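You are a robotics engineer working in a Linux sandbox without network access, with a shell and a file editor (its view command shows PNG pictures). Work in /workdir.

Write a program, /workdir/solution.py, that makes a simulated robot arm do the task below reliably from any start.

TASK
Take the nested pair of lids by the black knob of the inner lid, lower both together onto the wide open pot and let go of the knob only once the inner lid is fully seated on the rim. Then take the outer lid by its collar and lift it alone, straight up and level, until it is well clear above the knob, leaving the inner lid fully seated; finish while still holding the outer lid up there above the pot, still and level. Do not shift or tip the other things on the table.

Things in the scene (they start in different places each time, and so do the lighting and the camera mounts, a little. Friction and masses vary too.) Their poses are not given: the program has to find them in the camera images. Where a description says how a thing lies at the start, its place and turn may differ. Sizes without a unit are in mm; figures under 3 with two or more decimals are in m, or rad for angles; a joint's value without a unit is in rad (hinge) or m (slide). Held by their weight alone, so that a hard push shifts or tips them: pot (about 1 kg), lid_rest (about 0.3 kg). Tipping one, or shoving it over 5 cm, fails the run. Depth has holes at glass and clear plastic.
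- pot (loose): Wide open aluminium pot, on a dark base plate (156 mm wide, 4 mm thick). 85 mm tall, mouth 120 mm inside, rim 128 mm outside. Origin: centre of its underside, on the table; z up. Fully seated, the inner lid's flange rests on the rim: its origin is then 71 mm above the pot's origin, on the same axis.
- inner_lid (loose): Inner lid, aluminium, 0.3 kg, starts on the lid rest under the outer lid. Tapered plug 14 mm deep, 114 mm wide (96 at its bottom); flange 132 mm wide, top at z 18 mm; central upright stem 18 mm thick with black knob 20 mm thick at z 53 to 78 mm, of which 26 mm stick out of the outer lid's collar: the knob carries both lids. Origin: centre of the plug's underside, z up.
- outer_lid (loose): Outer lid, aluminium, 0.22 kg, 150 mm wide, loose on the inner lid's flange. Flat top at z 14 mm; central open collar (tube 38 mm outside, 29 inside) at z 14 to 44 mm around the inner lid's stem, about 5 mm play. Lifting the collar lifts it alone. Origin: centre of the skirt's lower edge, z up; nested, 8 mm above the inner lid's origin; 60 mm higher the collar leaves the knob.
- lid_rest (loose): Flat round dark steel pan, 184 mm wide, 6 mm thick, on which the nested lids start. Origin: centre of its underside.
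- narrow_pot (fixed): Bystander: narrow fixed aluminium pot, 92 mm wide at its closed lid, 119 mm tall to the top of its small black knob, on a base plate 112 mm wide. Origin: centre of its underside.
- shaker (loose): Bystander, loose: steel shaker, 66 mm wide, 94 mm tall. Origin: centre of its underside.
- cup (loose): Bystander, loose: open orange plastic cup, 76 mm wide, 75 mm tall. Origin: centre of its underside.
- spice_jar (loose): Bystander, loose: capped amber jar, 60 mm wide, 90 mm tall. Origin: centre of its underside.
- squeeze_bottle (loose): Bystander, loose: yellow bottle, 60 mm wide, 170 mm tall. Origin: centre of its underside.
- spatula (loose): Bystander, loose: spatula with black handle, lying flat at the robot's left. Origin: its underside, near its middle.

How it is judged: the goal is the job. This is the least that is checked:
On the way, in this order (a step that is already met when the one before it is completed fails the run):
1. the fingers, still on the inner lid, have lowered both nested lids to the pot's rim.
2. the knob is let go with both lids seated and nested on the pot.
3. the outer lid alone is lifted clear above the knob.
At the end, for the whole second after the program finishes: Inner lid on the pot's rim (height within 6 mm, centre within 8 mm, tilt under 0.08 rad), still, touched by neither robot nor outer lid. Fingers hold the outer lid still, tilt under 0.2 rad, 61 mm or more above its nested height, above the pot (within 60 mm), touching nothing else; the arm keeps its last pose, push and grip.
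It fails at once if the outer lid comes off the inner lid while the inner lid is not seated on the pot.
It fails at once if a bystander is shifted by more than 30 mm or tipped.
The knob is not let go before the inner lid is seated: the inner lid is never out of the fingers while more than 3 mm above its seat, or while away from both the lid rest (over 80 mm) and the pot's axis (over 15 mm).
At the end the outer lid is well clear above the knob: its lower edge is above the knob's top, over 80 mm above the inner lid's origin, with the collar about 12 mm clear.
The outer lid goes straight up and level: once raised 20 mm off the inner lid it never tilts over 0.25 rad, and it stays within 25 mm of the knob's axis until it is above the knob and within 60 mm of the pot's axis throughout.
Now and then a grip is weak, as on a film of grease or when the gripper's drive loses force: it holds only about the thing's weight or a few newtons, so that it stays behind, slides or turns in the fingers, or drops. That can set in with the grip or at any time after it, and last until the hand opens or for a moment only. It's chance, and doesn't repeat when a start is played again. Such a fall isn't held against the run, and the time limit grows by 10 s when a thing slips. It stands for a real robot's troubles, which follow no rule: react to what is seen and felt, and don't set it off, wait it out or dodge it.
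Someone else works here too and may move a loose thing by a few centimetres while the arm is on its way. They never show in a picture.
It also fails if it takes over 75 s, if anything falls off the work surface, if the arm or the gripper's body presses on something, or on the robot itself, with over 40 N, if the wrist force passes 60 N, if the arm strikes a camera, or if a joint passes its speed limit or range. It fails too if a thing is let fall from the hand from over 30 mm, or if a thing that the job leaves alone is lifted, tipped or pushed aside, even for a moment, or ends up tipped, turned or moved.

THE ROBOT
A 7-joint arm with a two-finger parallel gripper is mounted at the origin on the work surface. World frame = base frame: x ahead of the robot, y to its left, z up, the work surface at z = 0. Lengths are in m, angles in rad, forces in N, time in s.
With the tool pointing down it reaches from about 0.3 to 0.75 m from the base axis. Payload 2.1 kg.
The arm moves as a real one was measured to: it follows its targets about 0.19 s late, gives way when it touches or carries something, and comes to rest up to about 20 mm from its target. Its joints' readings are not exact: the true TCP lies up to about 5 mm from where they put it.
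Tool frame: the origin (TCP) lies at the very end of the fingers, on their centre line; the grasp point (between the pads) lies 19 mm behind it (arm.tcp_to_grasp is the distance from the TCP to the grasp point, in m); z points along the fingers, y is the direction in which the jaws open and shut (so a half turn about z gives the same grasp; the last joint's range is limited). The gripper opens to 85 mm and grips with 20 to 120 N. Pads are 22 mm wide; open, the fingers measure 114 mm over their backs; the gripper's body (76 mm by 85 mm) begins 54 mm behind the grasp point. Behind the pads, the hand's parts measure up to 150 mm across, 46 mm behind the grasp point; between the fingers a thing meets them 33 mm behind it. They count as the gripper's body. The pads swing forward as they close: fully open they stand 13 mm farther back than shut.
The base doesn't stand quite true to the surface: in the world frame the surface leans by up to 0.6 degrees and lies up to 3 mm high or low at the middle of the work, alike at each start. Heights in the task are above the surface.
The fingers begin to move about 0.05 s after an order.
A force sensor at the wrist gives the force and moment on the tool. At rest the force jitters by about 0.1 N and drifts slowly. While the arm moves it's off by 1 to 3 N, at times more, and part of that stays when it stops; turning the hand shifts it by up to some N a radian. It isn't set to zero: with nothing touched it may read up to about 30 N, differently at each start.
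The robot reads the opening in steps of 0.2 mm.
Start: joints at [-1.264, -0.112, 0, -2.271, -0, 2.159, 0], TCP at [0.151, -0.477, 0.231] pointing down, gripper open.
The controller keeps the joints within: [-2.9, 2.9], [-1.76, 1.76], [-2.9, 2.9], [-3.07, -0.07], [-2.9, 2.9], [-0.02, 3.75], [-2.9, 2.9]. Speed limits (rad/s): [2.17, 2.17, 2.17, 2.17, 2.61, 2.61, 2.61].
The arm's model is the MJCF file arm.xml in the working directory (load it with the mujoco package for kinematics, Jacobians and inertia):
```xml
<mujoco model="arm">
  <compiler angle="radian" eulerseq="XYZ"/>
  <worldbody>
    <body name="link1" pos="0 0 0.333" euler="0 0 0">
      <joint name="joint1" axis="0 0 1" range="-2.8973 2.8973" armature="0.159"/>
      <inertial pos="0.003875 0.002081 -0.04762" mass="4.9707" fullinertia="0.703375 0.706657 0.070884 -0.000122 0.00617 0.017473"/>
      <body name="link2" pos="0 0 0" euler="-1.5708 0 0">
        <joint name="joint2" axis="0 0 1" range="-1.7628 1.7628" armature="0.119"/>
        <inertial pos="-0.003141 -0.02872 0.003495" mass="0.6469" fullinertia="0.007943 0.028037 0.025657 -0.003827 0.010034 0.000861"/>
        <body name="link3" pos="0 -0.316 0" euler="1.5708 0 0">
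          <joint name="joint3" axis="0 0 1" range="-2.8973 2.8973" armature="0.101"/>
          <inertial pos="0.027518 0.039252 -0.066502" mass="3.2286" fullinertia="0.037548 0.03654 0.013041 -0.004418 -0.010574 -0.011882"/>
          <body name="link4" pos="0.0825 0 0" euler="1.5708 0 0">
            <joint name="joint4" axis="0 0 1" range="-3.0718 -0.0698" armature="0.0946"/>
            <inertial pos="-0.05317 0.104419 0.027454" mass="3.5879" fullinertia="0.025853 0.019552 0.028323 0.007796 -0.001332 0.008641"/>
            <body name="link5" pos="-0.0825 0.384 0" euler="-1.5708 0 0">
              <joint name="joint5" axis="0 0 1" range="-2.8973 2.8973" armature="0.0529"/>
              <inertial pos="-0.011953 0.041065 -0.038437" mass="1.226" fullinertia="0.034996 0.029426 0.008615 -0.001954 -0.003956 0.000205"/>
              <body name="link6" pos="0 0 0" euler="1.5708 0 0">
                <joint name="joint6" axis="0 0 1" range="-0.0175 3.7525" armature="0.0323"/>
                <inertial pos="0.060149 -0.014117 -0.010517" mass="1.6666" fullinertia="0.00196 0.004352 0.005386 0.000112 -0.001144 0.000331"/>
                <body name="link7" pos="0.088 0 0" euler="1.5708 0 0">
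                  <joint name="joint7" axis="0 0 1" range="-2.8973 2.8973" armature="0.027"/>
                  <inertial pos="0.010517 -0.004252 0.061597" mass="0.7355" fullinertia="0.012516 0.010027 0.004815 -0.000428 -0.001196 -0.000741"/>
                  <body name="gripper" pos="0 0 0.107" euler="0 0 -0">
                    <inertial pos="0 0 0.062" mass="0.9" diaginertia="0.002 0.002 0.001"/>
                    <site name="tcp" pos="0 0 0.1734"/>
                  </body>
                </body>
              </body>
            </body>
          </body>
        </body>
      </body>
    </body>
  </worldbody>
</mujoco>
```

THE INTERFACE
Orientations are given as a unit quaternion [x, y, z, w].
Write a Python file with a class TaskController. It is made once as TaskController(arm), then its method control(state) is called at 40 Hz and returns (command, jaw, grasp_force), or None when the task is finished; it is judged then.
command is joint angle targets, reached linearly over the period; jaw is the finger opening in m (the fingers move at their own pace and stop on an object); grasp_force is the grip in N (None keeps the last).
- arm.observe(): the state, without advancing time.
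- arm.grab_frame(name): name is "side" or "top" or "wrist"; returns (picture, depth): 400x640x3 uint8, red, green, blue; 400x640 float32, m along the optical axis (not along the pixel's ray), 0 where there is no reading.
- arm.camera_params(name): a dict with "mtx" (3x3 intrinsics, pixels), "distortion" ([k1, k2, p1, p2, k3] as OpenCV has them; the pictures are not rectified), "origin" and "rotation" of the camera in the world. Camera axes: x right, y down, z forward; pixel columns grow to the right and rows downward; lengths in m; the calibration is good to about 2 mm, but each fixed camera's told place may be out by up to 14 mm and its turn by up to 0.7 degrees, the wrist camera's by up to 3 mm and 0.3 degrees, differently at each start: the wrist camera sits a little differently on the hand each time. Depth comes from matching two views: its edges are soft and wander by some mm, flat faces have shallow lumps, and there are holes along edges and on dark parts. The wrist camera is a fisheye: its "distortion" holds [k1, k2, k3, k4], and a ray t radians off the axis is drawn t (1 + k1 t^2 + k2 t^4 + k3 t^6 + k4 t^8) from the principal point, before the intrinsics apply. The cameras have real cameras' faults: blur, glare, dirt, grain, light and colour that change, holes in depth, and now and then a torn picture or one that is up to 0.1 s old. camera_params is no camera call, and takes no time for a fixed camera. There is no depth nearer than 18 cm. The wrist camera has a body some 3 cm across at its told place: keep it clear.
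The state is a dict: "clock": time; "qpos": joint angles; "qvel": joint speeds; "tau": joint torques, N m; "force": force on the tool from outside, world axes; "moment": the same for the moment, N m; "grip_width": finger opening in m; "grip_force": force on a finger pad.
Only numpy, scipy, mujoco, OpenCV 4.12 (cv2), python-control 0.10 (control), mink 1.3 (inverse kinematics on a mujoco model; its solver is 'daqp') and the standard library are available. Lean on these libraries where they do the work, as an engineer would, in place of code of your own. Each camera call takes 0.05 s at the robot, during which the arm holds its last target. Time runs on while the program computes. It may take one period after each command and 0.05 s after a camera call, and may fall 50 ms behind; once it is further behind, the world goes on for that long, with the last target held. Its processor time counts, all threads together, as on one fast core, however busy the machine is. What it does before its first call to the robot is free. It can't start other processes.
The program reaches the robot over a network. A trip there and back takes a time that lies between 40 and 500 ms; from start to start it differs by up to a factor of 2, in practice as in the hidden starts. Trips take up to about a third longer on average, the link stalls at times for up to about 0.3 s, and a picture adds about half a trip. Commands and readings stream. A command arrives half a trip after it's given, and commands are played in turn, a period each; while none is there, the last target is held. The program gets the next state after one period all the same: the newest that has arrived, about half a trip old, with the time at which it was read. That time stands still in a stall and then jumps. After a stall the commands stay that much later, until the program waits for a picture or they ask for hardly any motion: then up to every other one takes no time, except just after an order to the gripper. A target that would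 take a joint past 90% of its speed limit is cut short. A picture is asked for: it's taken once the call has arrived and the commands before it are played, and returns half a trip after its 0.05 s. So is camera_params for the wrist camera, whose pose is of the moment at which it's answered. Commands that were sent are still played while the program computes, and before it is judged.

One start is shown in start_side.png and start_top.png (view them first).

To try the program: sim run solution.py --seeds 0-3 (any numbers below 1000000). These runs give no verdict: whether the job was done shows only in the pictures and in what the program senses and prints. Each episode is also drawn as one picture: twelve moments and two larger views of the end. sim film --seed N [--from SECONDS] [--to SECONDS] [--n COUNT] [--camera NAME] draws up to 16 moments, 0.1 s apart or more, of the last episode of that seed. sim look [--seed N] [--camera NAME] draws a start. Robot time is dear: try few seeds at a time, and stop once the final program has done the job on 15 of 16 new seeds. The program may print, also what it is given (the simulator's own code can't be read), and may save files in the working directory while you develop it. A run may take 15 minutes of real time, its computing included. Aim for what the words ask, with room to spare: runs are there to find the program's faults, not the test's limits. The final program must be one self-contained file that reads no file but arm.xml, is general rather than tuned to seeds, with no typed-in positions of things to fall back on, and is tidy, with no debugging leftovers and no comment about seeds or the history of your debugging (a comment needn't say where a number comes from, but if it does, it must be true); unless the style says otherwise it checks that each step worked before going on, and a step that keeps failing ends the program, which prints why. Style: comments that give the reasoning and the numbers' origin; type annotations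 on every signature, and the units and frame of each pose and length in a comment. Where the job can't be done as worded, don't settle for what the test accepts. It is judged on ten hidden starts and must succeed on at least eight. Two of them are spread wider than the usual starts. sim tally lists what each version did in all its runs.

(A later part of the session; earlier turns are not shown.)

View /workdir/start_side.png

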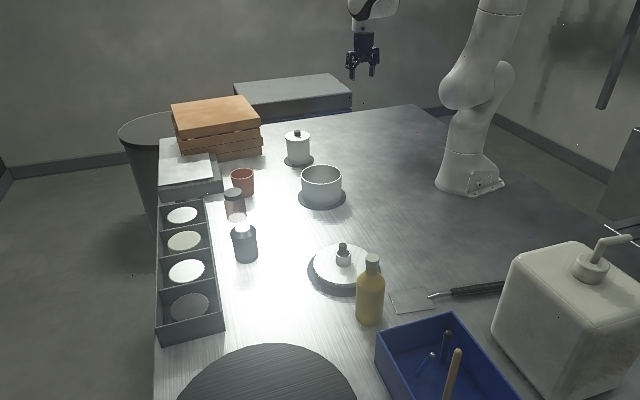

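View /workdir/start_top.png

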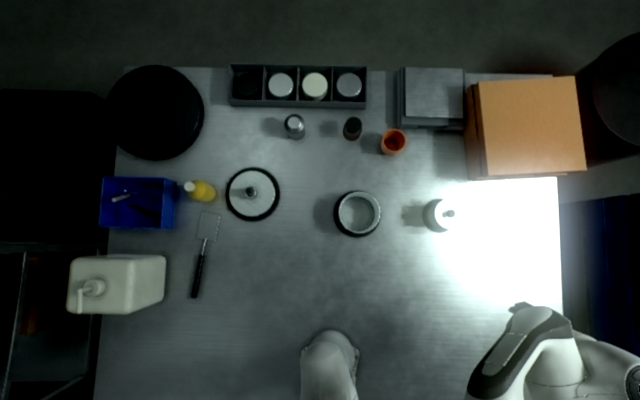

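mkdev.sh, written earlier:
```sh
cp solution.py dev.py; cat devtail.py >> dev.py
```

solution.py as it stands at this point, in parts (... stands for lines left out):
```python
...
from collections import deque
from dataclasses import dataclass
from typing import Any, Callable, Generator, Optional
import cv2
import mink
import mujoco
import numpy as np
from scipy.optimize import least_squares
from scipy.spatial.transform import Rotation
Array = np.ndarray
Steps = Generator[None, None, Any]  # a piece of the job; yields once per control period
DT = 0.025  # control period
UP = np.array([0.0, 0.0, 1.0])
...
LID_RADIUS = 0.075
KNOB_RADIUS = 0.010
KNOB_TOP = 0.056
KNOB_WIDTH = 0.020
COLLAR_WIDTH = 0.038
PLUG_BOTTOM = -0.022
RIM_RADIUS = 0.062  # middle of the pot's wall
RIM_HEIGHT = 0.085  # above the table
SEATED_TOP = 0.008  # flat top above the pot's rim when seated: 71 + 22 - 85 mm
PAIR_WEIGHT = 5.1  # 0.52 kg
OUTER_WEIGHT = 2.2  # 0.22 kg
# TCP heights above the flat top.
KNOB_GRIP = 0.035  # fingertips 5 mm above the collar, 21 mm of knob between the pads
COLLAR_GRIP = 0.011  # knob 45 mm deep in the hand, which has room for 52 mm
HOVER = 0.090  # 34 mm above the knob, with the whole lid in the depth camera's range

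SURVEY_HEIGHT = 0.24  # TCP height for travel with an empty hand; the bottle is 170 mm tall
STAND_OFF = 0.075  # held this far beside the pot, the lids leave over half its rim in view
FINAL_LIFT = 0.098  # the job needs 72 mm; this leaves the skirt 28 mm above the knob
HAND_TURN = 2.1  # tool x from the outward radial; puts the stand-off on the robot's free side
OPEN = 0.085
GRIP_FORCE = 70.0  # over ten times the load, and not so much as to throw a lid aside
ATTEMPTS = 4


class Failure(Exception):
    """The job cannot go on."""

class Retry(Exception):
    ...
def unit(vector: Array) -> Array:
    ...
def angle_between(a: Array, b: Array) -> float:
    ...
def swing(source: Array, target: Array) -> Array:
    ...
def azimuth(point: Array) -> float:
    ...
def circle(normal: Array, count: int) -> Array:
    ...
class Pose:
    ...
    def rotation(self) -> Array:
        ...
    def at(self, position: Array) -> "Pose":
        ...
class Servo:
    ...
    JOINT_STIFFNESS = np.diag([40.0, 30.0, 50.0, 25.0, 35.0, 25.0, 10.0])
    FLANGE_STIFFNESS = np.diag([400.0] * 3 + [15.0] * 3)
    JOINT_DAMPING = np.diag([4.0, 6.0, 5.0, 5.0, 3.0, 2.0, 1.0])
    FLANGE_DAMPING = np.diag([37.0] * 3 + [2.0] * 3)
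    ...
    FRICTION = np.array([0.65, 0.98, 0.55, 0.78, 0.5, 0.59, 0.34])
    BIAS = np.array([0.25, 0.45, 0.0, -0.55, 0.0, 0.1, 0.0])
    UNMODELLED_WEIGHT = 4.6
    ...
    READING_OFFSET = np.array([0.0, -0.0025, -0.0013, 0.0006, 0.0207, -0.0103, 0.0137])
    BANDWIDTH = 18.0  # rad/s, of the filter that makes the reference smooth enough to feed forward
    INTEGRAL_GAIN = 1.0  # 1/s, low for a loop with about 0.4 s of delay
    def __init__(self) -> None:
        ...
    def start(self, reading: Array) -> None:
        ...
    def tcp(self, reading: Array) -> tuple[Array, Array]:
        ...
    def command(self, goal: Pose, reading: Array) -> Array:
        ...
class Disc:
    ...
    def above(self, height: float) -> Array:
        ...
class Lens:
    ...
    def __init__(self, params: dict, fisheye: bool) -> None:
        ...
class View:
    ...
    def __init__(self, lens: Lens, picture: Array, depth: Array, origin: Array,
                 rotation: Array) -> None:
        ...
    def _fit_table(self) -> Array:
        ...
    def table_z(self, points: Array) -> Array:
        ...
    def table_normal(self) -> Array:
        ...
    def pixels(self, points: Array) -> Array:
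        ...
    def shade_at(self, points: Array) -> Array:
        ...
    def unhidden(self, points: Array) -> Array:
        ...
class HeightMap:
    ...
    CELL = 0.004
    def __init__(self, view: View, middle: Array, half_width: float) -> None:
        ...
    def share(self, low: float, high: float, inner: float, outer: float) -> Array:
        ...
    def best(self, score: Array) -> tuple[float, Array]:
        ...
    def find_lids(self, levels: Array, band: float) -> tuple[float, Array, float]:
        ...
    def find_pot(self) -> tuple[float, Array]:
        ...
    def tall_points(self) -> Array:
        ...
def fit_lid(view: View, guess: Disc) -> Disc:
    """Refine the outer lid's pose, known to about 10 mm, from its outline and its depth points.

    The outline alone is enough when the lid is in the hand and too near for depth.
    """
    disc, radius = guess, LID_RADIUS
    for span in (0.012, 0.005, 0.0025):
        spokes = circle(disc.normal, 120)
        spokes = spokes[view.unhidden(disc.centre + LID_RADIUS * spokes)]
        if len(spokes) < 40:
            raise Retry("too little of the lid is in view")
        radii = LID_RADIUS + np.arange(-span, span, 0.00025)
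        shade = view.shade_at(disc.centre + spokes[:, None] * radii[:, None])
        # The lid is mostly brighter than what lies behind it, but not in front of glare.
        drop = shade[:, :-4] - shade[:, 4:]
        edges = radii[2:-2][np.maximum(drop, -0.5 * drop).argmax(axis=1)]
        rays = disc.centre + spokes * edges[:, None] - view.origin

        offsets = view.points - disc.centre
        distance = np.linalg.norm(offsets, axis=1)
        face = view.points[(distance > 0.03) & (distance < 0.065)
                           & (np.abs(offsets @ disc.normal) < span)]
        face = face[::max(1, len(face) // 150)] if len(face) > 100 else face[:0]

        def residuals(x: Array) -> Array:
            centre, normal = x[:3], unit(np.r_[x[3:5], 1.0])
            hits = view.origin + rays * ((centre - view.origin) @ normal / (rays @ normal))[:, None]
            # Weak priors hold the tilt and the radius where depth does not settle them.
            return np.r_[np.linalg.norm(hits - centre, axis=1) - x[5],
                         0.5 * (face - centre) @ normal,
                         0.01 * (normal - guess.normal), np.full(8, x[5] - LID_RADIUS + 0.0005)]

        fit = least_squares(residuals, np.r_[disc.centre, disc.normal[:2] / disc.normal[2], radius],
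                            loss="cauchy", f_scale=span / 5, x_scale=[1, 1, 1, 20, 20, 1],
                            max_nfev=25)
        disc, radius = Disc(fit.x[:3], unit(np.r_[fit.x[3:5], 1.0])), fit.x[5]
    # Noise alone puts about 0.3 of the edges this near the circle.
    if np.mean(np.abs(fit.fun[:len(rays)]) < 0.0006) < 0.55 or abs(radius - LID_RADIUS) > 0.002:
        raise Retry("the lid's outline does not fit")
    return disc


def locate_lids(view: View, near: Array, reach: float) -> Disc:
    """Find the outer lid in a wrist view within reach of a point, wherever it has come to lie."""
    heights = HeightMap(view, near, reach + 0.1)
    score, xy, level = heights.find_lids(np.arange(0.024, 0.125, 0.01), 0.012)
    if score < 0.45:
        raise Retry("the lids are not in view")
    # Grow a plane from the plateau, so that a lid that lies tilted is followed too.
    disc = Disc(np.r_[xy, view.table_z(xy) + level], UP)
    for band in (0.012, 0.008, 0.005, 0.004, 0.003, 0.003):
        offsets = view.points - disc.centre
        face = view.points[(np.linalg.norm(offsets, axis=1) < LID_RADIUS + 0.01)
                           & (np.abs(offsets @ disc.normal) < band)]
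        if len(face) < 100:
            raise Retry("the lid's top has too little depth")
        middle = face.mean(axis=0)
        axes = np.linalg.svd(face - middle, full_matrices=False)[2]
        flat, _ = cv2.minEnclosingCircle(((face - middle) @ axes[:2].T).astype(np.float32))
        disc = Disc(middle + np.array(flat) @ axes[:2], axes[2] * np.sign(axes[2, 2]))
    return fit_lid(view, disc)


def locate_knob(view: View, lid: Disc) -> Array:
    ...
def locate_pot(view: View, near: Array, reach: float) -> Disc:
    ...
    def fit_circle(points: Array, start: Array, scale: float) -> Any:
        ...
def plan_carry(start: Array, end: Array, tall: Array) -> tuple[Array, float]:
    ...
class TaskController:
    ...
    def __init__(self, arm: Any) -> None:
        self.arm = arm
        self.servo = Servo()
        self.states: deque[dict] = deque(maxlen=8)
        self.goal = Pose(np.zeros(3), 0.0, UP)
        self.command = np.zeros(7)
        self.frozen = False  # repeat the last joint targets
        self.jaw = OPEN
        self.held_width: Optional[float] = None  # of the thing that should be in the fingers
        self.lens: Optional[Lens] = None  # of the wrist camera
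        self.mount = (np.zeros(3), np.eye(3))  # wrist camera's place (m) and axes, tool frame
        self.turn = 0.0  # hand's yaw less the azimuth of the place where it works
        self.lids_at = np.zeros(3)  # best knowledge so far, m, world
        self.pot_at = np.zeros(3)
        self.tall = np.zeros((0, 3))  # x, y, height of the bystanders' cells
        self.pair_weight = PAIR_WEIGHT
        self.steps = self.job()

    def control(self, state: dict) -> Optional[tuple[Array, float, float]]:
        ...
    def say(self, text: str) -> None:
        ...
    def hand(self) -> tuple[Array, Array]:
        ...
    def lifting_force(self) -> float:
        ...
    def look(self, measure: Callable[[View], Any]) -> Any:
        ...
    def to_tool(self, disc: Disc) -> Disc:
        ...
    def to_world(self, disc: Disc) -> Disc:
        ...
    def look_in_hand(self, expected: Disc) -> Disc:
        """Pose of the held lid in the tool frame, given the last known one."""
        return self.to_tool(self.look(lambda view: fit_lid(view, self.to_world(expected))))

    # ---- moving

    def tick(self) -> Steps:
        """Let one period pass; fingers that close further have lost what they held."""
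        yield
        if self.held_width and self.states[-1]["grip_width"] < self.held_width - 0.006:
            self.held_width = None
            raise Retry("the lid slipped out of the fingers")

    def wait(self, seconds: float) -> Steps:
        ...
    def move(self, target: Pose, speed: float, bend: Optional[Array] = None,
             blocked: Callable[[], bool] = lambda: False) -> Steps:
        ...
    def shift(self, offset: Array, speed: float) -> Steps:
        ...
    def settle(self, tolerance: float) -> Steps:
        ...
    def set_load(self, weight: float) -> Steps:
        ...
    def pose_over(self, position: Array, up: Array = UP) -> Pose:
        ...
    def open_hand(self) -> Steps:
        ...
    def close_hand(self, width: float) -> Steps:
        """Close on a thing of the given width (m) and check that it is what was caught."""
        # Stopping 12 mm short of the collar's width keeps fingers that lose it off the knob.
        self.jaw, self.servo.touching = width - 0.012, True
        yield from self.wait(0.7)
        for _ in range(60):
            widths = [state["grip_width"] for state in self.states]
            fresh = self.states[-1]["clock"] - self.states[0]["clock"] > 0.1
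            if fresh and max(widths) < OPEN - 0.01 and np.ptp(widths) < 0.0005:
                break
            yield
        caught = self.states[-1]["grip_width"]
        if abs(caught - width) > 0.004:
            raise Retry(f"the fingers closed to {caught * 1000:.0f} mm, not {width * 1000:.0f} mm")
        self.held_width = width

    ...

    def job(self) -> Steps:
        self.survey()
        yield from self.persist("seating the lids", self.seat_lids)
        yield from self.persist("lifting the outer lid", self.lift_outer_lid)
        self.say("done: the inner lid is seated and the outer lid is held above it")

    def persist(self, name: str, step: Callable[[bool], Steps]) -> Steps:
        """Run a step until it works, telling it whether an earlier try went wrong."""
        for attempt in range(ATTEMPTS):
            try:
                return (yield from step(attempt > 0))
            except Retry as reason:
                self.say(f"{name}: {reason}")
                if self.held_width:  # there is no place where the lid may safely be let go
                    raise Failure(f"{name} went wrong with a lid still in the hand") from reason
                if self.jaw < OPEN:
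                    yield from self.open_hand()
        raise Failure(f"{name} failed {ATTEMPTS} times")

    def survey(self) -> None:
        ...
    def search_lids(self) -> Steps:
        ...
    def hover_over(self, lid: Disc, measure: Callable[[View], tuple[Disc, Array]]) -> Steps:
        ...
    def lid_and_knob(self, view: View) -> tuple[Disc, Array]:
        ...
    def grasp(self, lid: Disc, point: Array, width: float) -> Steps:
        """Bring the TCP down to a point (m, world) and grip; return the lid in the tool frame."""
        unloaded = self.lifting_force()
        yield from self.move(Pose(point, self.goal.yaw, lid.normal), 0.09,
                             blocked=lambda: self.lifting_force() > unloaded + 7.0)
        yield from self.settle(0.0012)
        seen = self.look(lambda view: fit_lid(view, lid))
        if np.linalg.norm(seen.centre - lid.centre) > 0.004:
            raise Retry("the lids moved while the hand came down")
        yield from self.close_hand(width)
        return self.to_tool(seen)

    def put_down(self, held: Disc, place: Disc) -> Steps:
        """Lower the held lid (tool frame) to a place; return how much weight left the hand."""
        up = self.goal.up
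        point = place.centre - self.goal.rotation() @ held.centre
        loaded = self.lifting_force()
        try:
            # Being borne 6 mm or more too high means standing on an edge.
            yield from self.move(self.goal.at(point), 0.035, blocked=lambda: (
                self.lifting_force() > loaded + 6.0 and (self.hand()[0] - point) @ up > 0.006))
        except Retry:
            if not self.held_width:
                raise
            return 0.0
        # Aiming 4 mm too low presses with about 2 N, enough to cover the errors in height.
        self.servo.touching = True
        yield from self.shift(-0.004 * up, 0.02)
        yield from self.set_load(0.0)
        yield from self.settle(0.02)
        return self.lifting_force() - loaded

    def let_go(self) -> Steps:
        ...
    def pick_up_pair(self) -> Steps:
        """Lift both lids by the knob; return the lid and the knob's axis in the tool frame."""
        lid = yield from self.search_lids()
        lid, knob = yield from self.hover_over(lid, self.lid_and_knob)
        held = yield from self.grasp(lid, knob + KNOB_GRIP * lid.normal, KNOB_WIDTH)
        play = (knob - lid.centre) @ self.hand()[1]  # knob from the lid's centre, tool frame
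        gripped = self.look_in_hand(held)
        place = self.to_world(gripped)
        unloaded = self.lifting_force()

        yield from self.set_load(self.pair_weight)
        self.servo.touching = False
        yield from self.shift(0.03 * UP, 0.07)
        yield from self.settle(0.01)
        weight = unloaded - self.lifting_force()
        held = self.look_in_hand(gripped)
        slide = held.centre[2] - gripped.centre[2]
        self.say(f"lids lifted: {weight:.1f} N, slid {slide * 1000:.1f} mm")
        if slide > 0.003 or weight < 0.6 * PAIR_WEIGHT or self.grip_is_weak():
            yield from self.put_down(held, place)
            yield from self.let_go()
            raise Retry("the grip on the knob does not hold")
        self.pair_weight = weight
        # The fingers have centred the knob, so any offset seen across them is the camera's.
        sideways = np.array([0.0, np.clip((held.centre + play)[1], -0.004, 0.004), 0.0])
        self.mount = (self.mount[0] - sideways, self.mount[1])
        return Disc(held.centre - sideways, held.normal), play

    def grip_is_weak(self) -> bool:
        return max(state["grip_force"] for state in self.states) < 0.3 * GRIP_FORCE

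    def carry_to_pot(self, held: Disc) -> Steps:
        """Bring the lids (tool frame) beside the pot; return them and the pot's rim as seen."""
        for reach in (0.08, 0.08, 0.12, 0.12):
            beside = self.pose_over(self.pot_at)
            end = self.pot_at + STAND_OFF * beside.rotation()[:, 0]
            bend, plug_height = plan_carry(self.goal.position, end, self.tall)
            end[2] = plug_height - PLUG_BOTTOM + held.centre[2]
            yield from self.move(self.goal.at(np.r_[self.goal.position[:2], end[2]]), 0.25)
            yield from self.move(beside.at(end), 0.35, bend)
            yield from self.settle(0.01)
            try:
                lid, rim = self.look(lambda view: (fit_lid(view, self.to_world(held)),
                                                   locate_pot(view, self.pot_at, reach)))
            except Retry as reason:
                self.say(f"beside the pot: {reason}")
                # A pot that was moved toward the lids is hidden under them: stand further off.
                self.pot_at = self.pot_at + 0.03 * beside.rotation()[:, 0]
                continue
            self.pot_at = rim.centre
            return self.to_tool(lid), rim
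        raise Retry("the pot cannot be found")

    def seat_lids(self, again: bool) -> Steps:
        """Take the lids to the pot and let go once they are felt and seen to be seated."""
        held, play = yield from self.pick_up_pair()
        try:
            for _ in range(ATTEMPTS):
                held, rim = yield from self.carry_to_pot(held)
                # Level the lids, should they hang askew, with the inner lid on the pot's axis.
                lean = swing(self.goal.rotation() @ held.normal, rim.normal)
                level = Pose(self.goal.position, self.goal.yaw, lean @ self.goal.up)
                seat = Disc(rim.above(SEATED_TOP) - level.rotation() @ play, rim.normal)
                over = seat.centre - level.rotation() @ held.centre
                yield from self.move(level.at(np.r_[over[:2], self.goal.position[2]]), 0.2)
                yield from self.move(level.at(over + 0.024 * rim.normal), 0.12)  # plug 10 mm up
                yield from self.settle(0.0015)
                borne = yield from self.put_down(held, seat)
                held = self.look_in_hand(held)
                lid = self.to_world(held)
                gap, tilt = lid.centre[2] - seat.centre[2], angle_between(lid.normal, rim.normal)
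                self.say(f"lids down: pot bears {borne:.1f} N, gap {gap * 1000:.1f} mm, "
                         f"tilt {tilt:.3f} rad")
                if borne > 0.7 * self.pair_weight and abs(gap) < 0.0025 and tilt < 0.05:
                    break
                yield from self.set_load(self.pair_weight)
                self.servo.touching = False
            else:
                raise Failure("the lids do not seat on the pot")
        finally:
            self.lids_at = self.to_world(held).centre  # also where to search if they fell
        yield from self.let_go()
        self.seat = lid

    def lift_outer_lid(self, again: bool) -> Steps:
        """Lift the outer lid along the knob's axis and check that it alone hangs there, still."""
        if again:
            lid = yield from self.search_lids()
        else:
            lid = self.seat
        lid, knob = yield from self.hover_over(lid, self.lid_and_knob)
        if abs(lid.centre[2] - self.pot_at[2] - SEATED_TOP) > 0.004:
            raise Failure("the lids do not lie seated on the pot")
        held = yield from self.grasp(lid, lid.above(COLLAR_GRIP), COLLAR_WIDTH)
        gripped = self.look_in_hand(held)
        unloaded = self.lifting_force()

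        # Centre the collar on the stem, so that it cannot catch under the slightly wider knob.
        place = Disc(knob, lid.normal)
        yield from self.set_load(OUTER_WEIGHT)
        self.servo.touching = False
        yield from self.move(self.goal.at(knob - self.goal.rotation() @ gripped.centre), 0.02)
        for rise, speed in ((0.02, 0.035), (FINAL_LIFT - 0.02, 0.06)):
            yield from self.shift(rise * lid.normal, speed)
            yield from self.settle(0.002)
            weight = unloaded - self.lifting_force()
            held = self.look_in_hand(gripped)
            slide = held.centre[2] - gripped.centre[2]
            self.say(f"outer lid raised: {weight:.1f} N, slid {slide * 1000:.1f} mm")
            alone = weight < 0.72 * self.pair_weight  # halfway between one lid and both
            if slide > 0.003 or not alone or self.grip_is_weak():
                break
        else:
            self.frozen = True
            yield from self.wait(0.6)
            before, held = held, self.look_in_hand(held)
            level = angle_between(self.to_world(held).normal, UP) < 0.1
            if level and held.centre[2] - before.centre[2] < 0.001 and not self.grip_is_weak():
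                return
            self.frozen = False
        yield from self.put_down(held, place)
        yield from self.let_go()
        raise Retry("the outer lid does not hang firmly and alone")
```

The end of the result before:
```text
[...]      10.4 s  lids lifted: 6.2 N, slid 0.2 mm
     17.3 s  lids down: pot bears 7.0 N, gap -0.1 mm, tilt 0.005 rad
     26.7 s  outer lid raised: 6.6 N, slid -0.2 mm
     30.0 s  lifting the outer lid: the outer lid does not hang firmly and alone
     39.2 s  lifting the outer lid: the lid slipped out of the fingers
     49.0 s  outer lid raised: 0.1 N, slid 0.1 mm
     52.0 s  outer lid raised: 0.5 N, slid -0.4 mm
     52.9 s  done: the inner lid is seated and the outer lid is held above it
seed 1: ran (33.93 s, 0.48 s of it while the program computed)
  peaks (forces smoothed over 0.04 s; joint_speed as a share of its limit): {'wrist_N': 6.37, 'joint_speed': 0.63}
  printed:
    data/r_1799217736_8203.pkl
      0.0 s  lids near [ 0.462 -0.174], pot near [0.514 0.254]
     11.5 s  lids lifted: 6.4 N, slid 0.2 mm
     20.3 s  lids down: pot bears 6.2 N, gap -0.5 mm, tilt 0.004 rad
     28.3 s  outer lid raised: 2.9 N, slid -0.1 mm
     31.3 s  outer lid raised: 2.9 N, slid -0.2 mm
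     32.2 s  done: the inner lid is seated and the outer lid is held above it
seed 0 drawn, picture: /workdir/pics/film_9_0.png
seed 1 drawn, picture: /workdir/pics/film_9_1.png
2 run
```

```bash
cd /workdir; cat > pl.py <<'E'
import pickle,sys,numpy as np,cv2
import matplotlib.pyplot as plt
fr,log=pickle.load(open(sys.argv[1],'rb'))
t=np.array([l[0]['clock'] for l in log]);g=np.array([l[1] for l in log]);p=np.array([l[2] for l in log]);F=np.array([l[0]['force'] for l in log])
fig,a=plt.subplots(5,1,figsize=(20,14),sharex=True)
a[0].plot(t,g[:,2],t,p[:,2]);a[1].plot(t,(p-g)[:,:2]*1000);a[1].set_ylim(-6,6);a[2].plot(t,F-F[0]);a[3].plot(t,[l[0]['grip_width']*1000 for l in log],t,[l[0]['grip_force'] for l in log]);a[4].plot(t,[l[3] for l in log])
for x in a:x.grid()
for f in fr:a[0].axvline(f[4]['clock'],c='k',lw=.4)
if len(sys.argv)>2:a[0].set_xlim(float(sys.argv[2]),float(sys.argv[3]))
plt.tight_layout();plt.savefig('m2.png',dpi=85)
ims=[]
for f in fr[1:]:
    im=cv2.resize(((f[1][70:350,180:460,::-1]/255.)**.7*255).astype('u1'),(360,360),interpolation=cv2.INTER_CUBIC);cv2.putText(im,'%.1f'%f[4]['clock'],(5,20),0,.7,(0,255,255),2);ims.append(im)
while len(ims)%5:ims.append(ims[0]*0)
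cv2.imwrite('m.png',np.vstack([np.hstack(ims[i:i+5]) for i in range(0,len(ims),5)]))
E
python pl.py data/r_1799217736_8202.pkl
```

View /workdir/m2.png

View /workdir/m.png

View /workdir/pics/film_9_0.png

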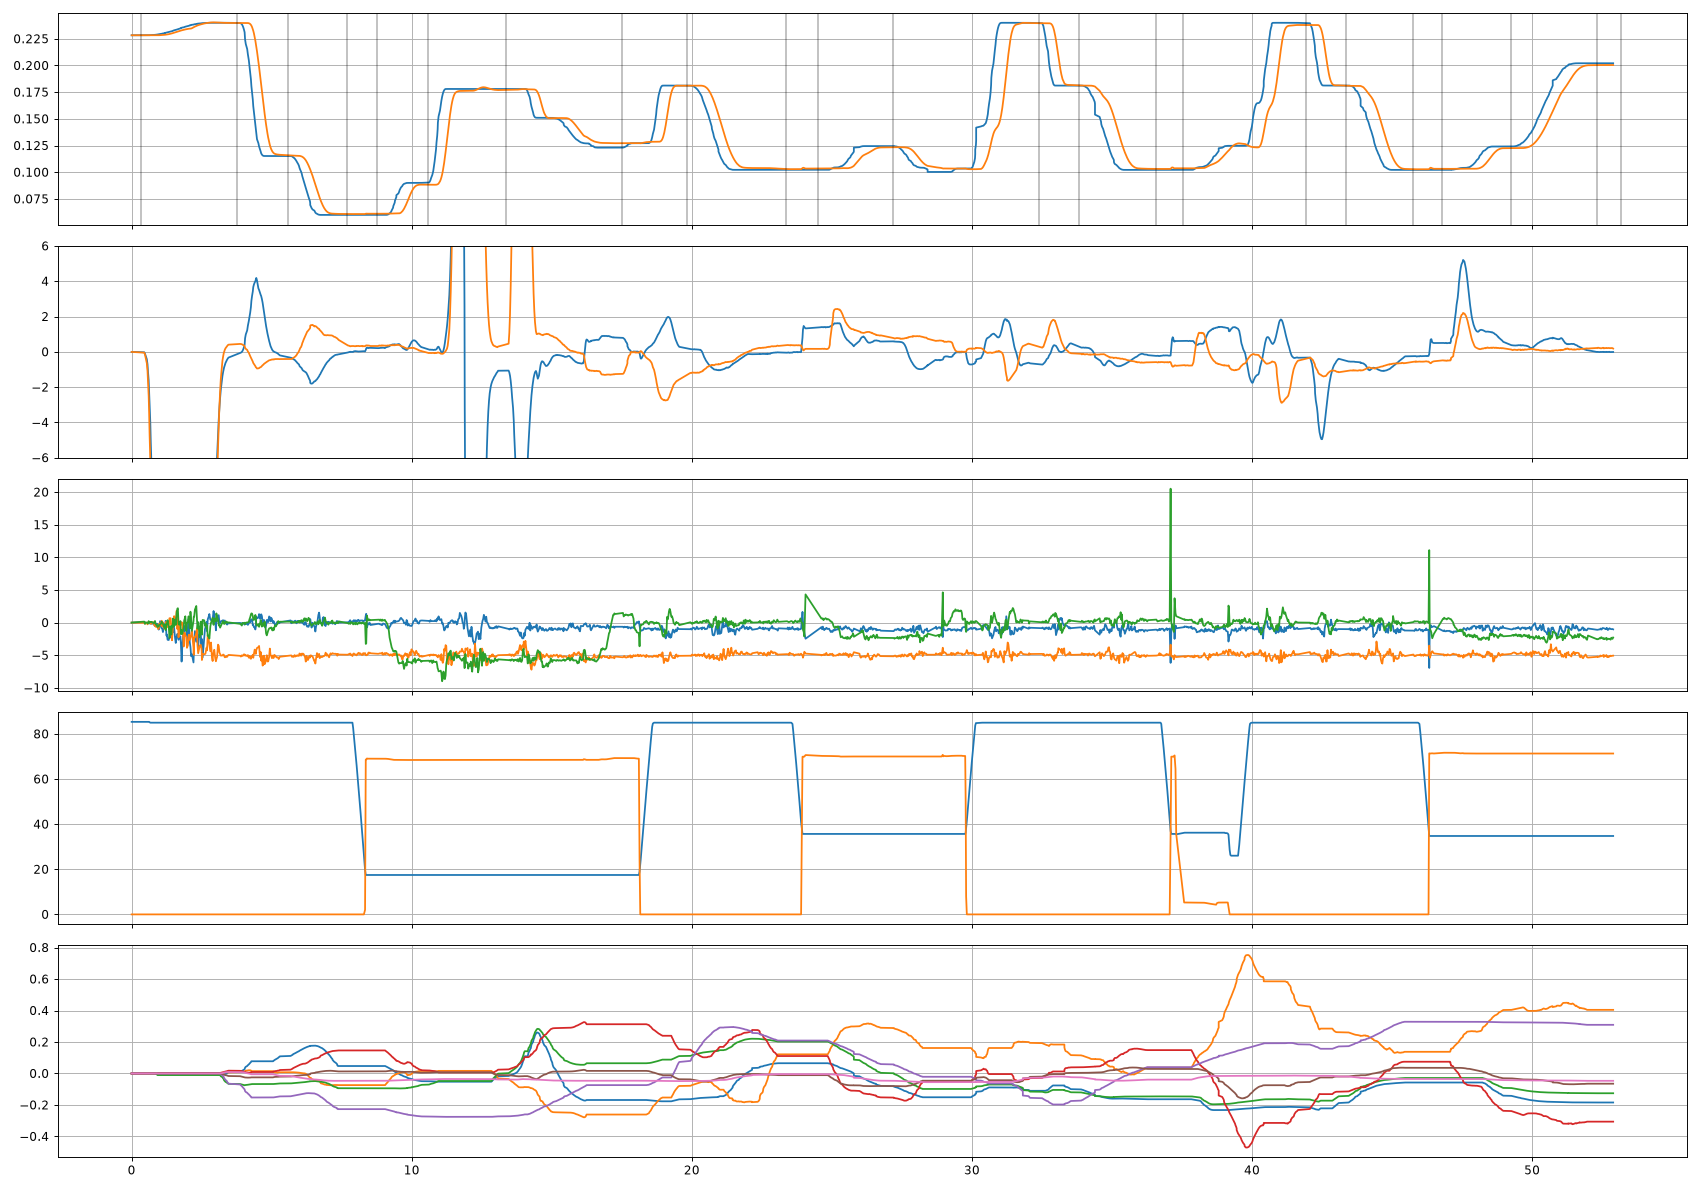

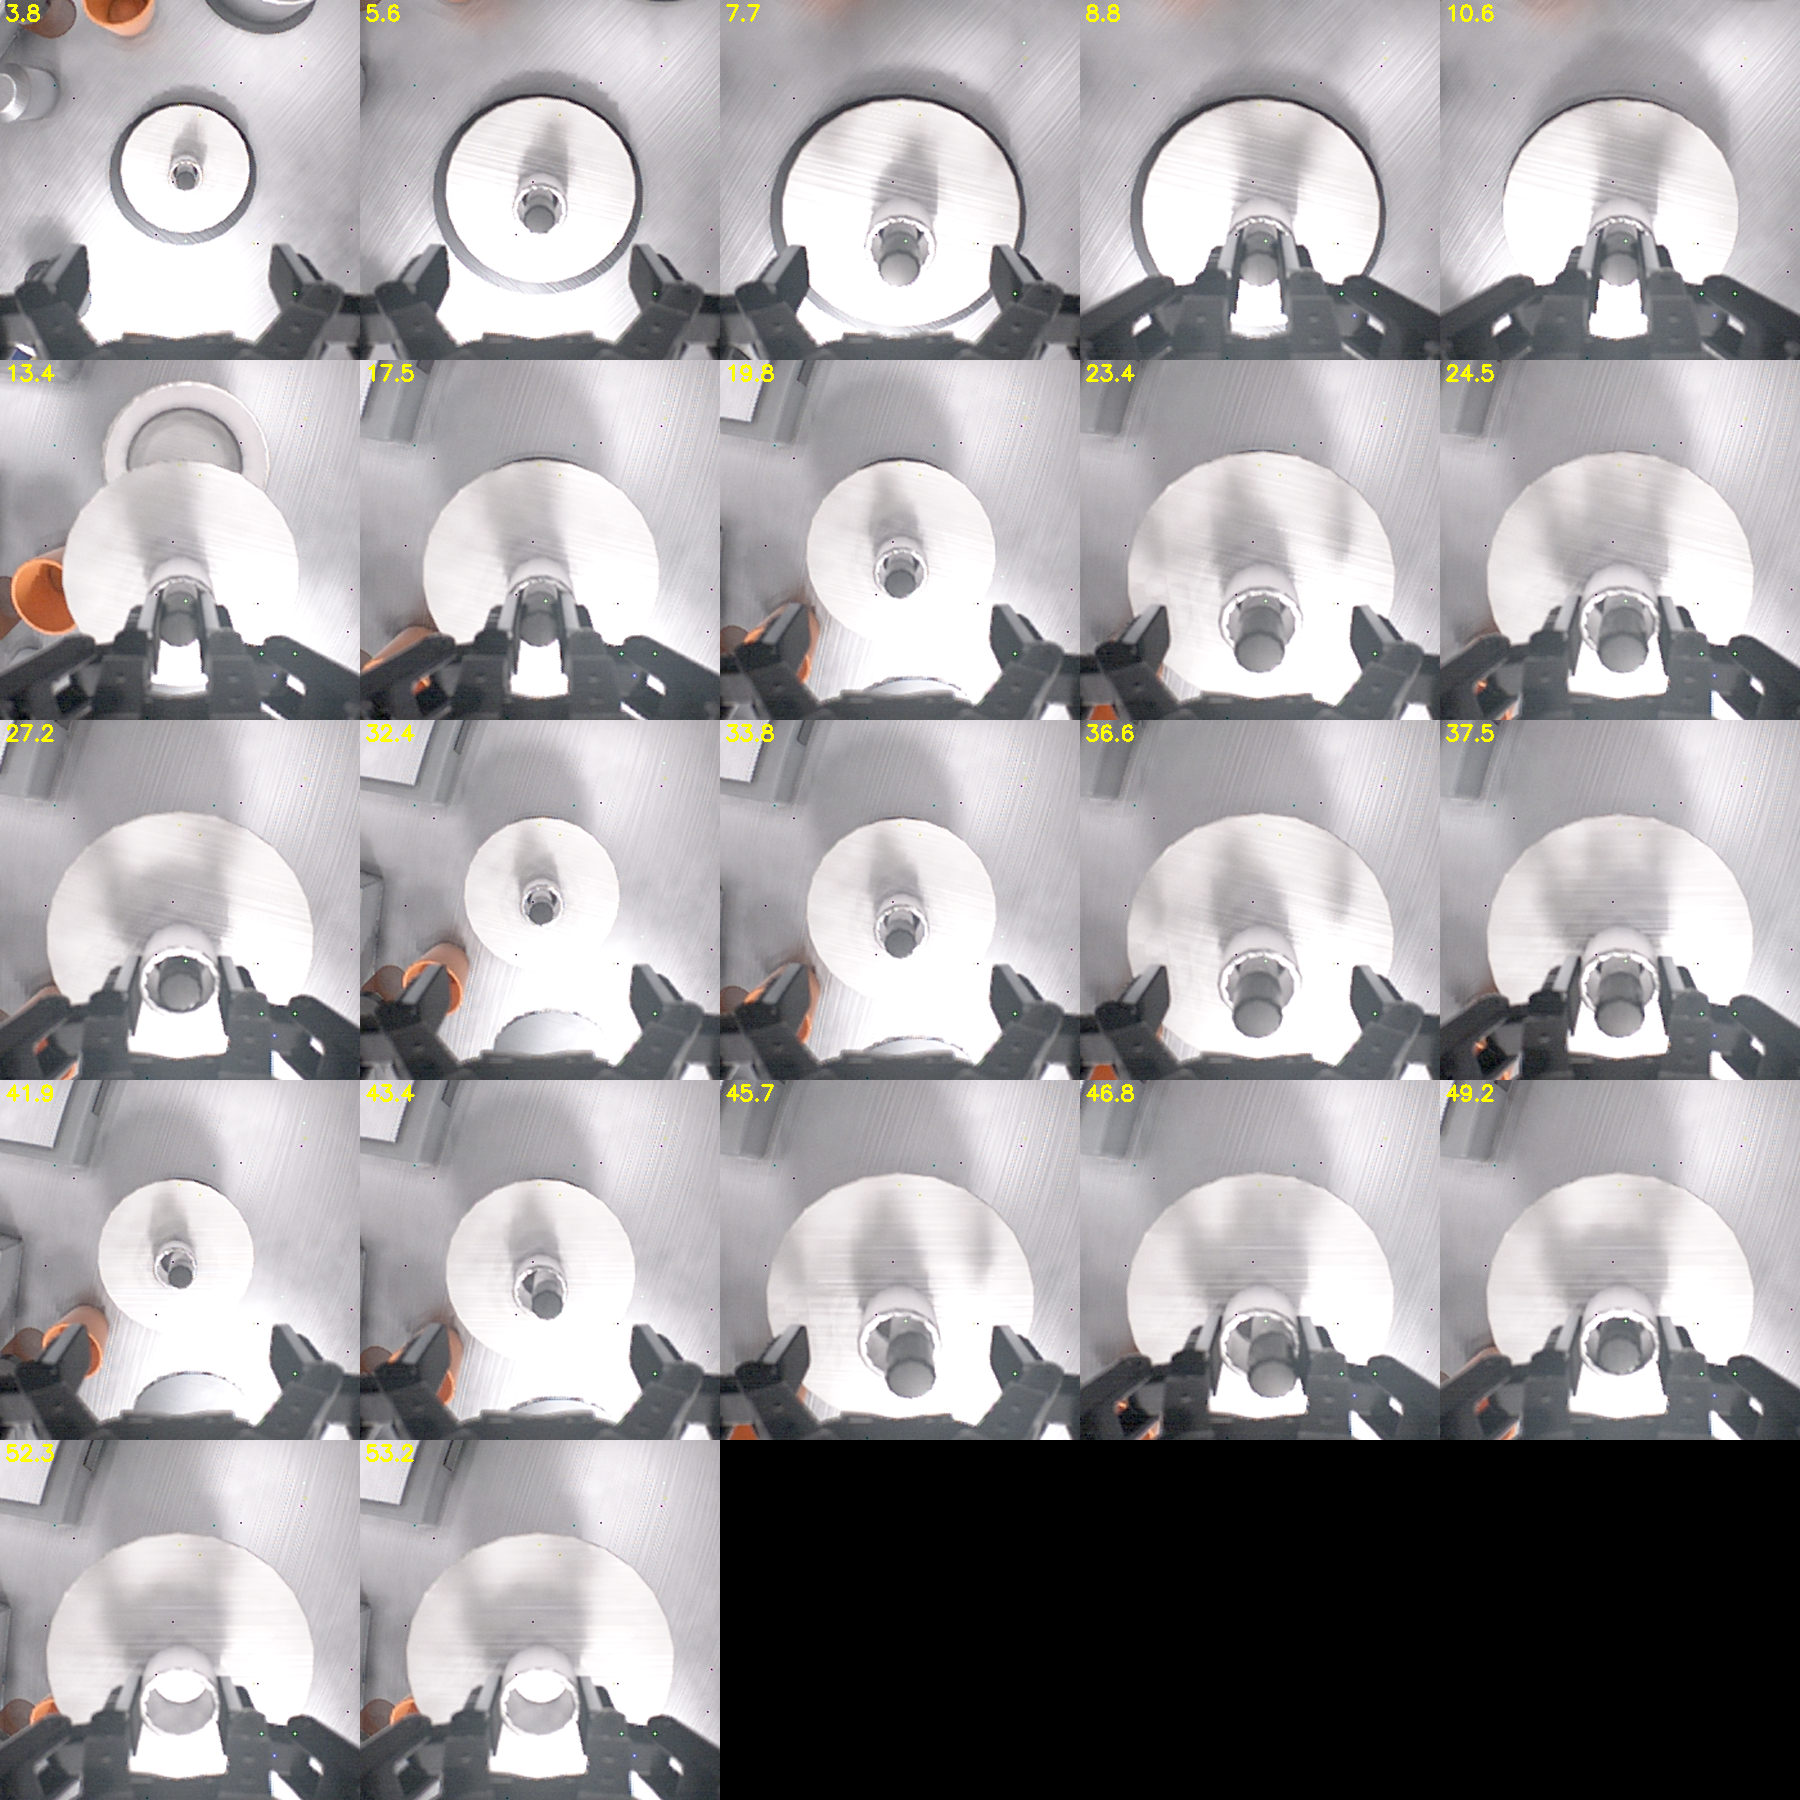

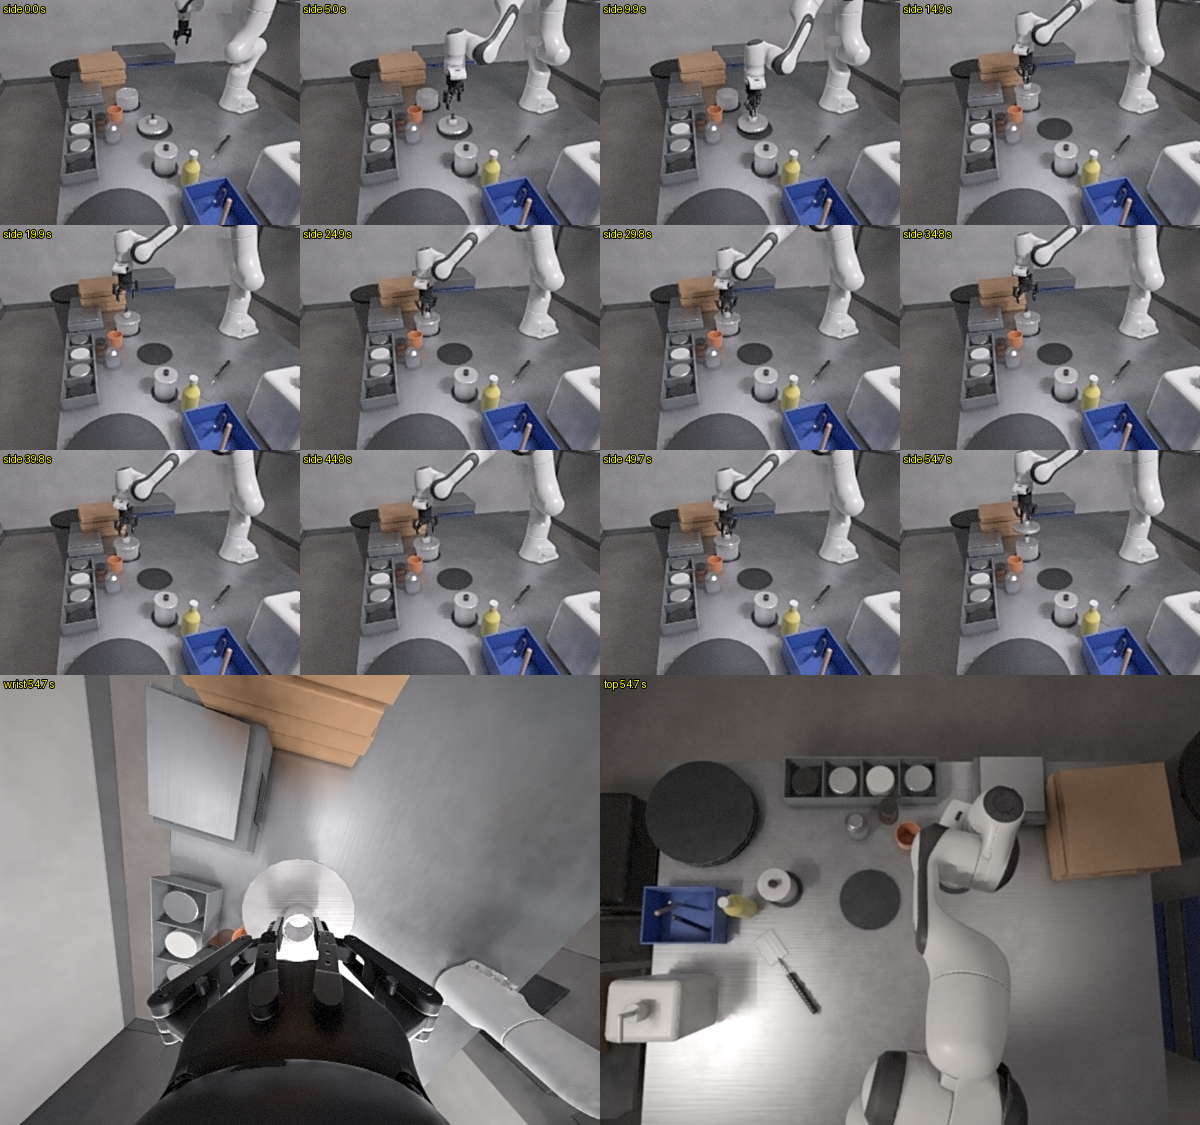

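```bash
cd /workdir; cat > ed.py <<'E'
s=open('solution.py').read()
def rep(a,b):
    global s
    assert s.count(a)==1,(s.count(a),a)
    s=s.replace(a,b)
rep("FINAL_LIFT = 0.098  # the job needs 72 mm; this leaves the skirt 28 mm above the knob","FINAL_LIFT = 0.094  # the job needs 72 mm; this leaves the skirt 24 mm above the knob")
rep("GRIP_FORCE = 70.0  # over ten times the load, and not so much as to throw a lid aside","GRIP_FORCE = 70.0  # over ten times the load, so that the lids do not turn between the pads\nPAD_GIVE = 0.0025  # at that force the opening reads this much less than the thing's width")
# edges: ignore washed-out stretches
rep("""        if len(spokes) < 40:
            raise Retry("too little of the lid is in view")
        radii""","""        if len(spokes) < 30:
            raise Retry("too little of the lid is in view")
        radii""")
rep("""        edges = radii[2:-2][np.maximum(drop, -0.5 * drop).argmax(axis=1)]
        rays = disc.centre + spokes * edges[:, None] - view.origin
""","""        strength = np.maximum(drop, -0.5 * drop)
        edges = radii[2:-2][strength.argmax(axis=1)]
        rays = (disc.centre + spokes * edges[:, None] - view.origin)[strength.max(axis=1) > 0.015]
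        if len(rays) < 30:  # a quarter of the circle
            raise Retry("the lid's outline is washed out")
""")
rep("""    return fit_lid(view, disc)
""","""    try:
        disc = fit_lid(view, disc)
    except Retry:
        # In glare the depth alone must do, provided that the plateau has the lid's size.
        if abs(radius - LID_RADIUS) > 0.005:
            raise
    if angle_between(disc.normal, view.table_normal()) < 0.025:
        disc.normal = view.table_normal()  # it lies flat, and the table gives the better estimate
    return disc
""")
rep("flat, _ = cv2","flat, radius = cv2")
rep("""        self.pair_weight = PAIR_WEIGHT
""","""        self.pair_weight = PAIR_WEIGHT
        self.unloaded = 0.0  # lifting force with an empty hand, just before the last grip
        self.seat = Disc(np.zeros(3), UP)  # flat top of the seated lids, on the knob's axis; world
""")
rep('''        """Pose of the held lid in the tool frame, given the last known one."""
        return self.to_tool(self.look(lambda view: fit_lid(view, self.to_world(expected))))
''','''        """Pose of the held lid in the tool frame, given the last known one."""
        try:
            return self.to_tool(self.look(lambda view: fit_lid(view, self.to_world(expected))))
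        except Retry as reason:
            self.say(f"{reason}; going by the finger opening and the weight")
            return expected

    def grip_is_weak(self) -> bool:
        return max(state["grip_force"] for state in list(self.states)[-4:]) < 0.4 * GRIP_FORCE
''')
rep('''    def grip_is_weak(self) -> bool:
        return max(state["grip_force"] for state in self.states) < 0.3 * GRIP_FORCE

''','')
rep('< self.held_width - 0.006','< self.held_width - 0.005')
rep("""        if abs(caught - width) > 0.004:""","""        if abs(caught + PAD_GIVE - width) > 0.004:""")
rep("""        self.held_width = width
""","""        self.held_width = caught
""")
rep("# of the thing that should be in the fingers","# finger opening while a lid is held")
rep("""        # Stopping 12 mm short of the collar's width keeps fingers that lose it off the knob.""","""        # Closing by only 12 mm more keeps fingers that lose the collar from catching the knob.""")
rep("""        seen = self.look(lambda view: fit_lid(view, lid))
        if np.linalg.norm(seen.centre - lid.centre) > 0.004:
            raise Retry("the lids moved while the hand came down")
        yield from self.close_hand(width)
        return self.to_tool(seen)
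""","""        self.unloaded = self.lifting_force()
        held = self.look_in_hand(self.to_tool(lid))
        if np.linalg.norm(self.to_world(held).centre - lid.centre) > 0.004:
            raise Retry("the lids moved while the hand came down")
        for _ in range(ATTEMPTS):
            yield from self.close_hand(width)
            held = self.look_in_hand(held)  # closing shifts the lid a little
            yield from self.wait(0.1)
            if not self.grip_is_weak():
                return held
            self.say("the fingers press too weakly: gripping again")
            yield from self.open_hand()
        raise Failure("the gripper does not reach its force")
""")
rep("""        unloaded = self.lifting_force()
        yield from self.move(Pose(point, self.goal.yaw, lid.normal), 0.09,
                             blocked=lambda: self.lifting_force() > unloaded + 7.0)""","""        free = self.lifting_force()
        yield from self.move(Pose(point, self.goal.yaw, lid.normal), 0.09,
                             blocked=lambda: self.lifting_force() > free + 7.0)""")
rep("loaded + 6.0 and","loaded + 4.5 and")
rep("""        held = yield from self.grasp(lid, knob + KNOB_GRIP * lid.normal, KNOB_WIDTH)""","""        gripped = yield from self.grasp(lid, knob + KNOB_GRIP * lid.normal, KNOB_WIDTH)""")
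rep("""        gripped = self.look_in_hand(held)
        place = self.to_world(gripped)
        unloaded = self.lifting_force()
""","""        place = self.to_world(gripped)
""")
rep("""        weight = unloaded - self.lifting_force()
        held = self.look_in_hand(gripped)
        slide = held.centre[2] - gripped.centre[2]
        self.say(f"lids""","""        weight = self.unloaded - self.lifting_force()
        held = self.look_in_hand(gripped)
        slide = held.centre[2] - gripped.centre[2]
        self.say(f"lids""")
rep('''"""Bring the lids (tool frame) beside the pot; return them and the pot's rim as seen."""''','''"""Bring the held lids (tool frame) beside the pot; return its rim as seen from there."""''')
rep("""                lid, rim = self.look(lambda view: (fit_lid(view, self.to_world(held)),
                                                   locate_pot(view, self.pot_at, reach)))
""","""                rim = self.look(lambda view: locate_pot(view, self.pot_at, reach))
""")
rep("            return self.to_tool(lid), rim\n        raise Retry(","            return rim\n        raise Failure(")
rep("""                held, rim = yield from self.carry_to_pot(held)
""","""                rim = yield from self.carry_to_pot(held)
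                held = self.look_in_hand(held)
""")
rep("def seat_lids(self, again: bool)","def seat_lids(self)")
rep("        self.seat = lid\n","        self.seat = Disc(lid.centre + self.hand()[1] @ play, rim.normal)\n")
rep('''step: Callable[[bool], Steps]) -> Steps:
        """Run a step until it works, telling it whether an earlier try went wrong."""
        for attempt in range(ATTEMPTS):
            try:
                return (yield from step(attempt > 0))''','''step: Callable[[], Steps]) -> Steps:
        """Run a step until it works, starting each try with an open hand."""
        for _ in range(ATTEMPTS):
            try:
                return (yield from step())''')
i=s.index("    def lift_outer_lid")
s=s[:i]+'''    def outer_lid_and_knob(self, view: View) -> tuple[Disc, Optional[Array]]:
        """The outer lid on the pot, and the knob's axis unless the lid sits askew or too high."""
        lid = locate_lids(view, self.lids_at, 0.08)
        nested = (abs(lid.centre[2] - self.seat.centre[2]) < 0.004
                  and angle_between(lid.normal, self.seat.normal) < 0.06)
        return lid, locate_knob(view, lid) if nested else None

    def nest_outer_lid(self, lid: Disc) -> Steps:
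        """Level an outer lid that has fallen and caught on the knob, and lower it over the knob."""
        if np.linalg.norm((lid.centre - self.seat.centre)[:2]) > 0.05:
            raise Failure("the outer lid has come off the knob")
        held = yield from self.grasp(lid, lid.above(COLLAR_GRIP + 0.004), COLLAR_WIDTH)
        yield from self.set_load(OUTER_WEIGHT)
        self.servo.touching = False
        level = Pose(self.goal.position, self.goal.yaw, self.seat.normal)
        over = self.seat.above(lid.centre[2] - self.seat.centre[2] + 0.01)
        yield from self.move(level.at(over - level.rotation() @ held.centre), 0.03)
        yield from self.settle(0.0015)
        yield from self.put_down(held, self.seat)
        yield from self.let_go()

    def lift_outer_lid(self) -> Steps:
        """Lift the outer lid along the knob's axis and check that it alone hangs there, still."""
        # With the fingers still about the knob the lids are as they were left; else they may not be.
        lid = self.seat
        if self.goal.position[2] > self.seat.centre[2] + KNOB_TOP:
            lid = yield from self.search_lids()
        lid, knob = yield from self.hover_over(lid, self.outer_lid_and_knob)
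        if knob is None:
            yield from self.nest_outer_lid(lid)
            raise Retry("the lids did not lie flat and nested on the pot")
        self.seat = Disc(knob, lid.normal)
        gripped = yield from self.grasp(lid, lid.above(COLLAR_GRIP), COLLAR_WIDTH)

        # Centre the collar on the stem, so that it cannot catch under the slightly wider knob.
        yield from self.set_load(OUTER_WEIGHT)
        self.servo.touching = False
        yield from self.move(self.goal.at(knob - self.goal.rotation() @ gripped.centre), 0.02)
        for rise, speed in ((0.02, 0.035), (FINAL_LIFT - 0.02, 0.06)):
            yield from self.shift(rise * lid.normal, speed)
            yield from self.settle(0.002)
            weight = self.unloaded - self.lifting_force()
            held = self.look_in_hand(gripped)
            slide = held.centre[2] - gripped.centre[2]
            self.say(f"outer lid raised: {weight:.1f} N, slid {slide * 1000:.1f} mm")
            alone = weight < 0.72 * self.pair_weight  # halfway between one lid and both
            if slide > 0.003 or not alone or self.grip_is_weak():
                break
        else:
            # Hold the joint targets as they will be held afterwards, and see that nothing creeps.
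            self.frozen = True
            yield from self.wait(0.5)
            before, held = held, self.look_in_hand(held)
            yield from self.wait(0.1)
            level = angle_between(self.to_world(held).normal, UP) < 0.1
            if level and held.centre[2] - before.centre[2] < 0.001 and not self.grip_is_weak():
                return
            self.frozen = False
        yield from self.put_down(held, self.seat)
        yield from self.let_go()
        raise Retry("the outer lid does not hang firmly and alone")
'''
open('solution.py','w').write(s)
E
python ed.py; sh mkdev.sh; sim run dev.py --seeds 2-5
```

```text
seed 2: ran (42.15 s, 0.4 s of it while the program computed)
  peaks (forces smoothed over 0.04 s; joint_speed as a share of its limit): {'wrist_N': 6.46, 'joint_speed': 0.64}; upsets: ['pot was moved 19 mm at 15.7 s']
  printed:
    data/r_1799217971_11446.pkl
      0.0 s  lids near [ 0.458 -0.13 ], pot near [ 0.61 -0.27]
     11.2 s  lids lifted: 4.4 N, slid 0.1 mm
     18.0 s  lids down: pot bears 0.0 N, gap 14.0 mm, tilt 0.012 rad
     26.4 s  lids down: pot bears 5.4 N, gap 0.2 mm, tilt 0.004 rad
     36.2 s  outer lid raised: 2.3 N, slid -0.2 mm
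     39.3 s  outer lid raised: 2.3 N, slid -0.3 mm
     40.6 s  done: the inner lid is seated and the outer lid is held above it
seed 3: ran (36.63 s, 0.42 s of it while the program computed)
  peaks (forces smoothed over 0.04 s; joint_speed as a share of its limit): {'wrist_N': 7.07, 'joint_speed': 0.59}; upsets: ['pot was moved 25 mm at 2.8 s']
  printed:
    data/r_1799217971_11447.pkl
      0.0 s  lids near [0.586 0.25 ], pot near [ 0.582 -0.038]
     12.7 s  lids lifted: 5.4 N, slid 0.3 mm
     21.3 s  lids down: pot bears 6.4 N, gap 0.4 mm, tilt 0.003 rad
     30.6 s  outer lid raised: 2.5 N, slid 0.3 mm
     33.7 s  outer lid raised: 2.7 N, slid 0.2 mm
     35.1 s  done: the inner lid is seated and the outer lid is held above it
seed 4: ran (33.78 s, 0.4 s of it while the program computed)
  peaks (forces smoothed over 0.04 s; joint_speed as a share of its limit): {'wrist_N': 7.11, 'joint_speed': 0.55}
  printed:
    data/r_1799217971_11448.pkl
      0.0 s  lids near [0.574 0.062], pot near [ 0.474 -0.21 ]
     11.9 s  lids lifted: 4.8 N, slid 0.2 mm
     19.4 s  lids down: pot bears 7.0 N, gap -0.2 mm, tilt 0.003 rad
     28.0 s  outer lid raised: 1.9 N, slid -0.0 mm
     30.9 s  outer lid raised: 2.2 N, slid 0.2 mm
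     32.3 s  done: the inner lid is seated and the outer lid is held above it
seed 5: ran (36.78 s, 0.43 s of it while the program computed)
  peaks (forces smoothed over 0.04 s; joint_speed as a share of its limit): {'wrist_N': 6.79, 'joint_speed': 0.54}
  printed:
    data/r_1799217971_11450.pkl
      0.0 s  lids near [0.594 0.218], pot near [0.562 0.01 ]
     13.0 s  lids lifted: 5.3 N, slid 0.3 mm
     20.9 s  lids down: pot bears 4.6 N, gap -0.8 mm, tilt 0.002 rad
     30.5 s  outer lid raised: 2.4 N, slid -0.4 mm
     33.7 s  outer lid raised: 2.6 N, slid -0.2 mm
     35.2 s  done: the inner lid is seated and the outer lid is held above it
seed 2 drawn, picture: /workdir/pics/film_13_2.png
seed 3 drawn, picture: /workdir/pics/film_13_3.png
seed 4 drawn, picture: /workdir/pics/film_13_4.png
seed 5 drawn, picture: /workdir/pics/film_13_5.png
4 run
```

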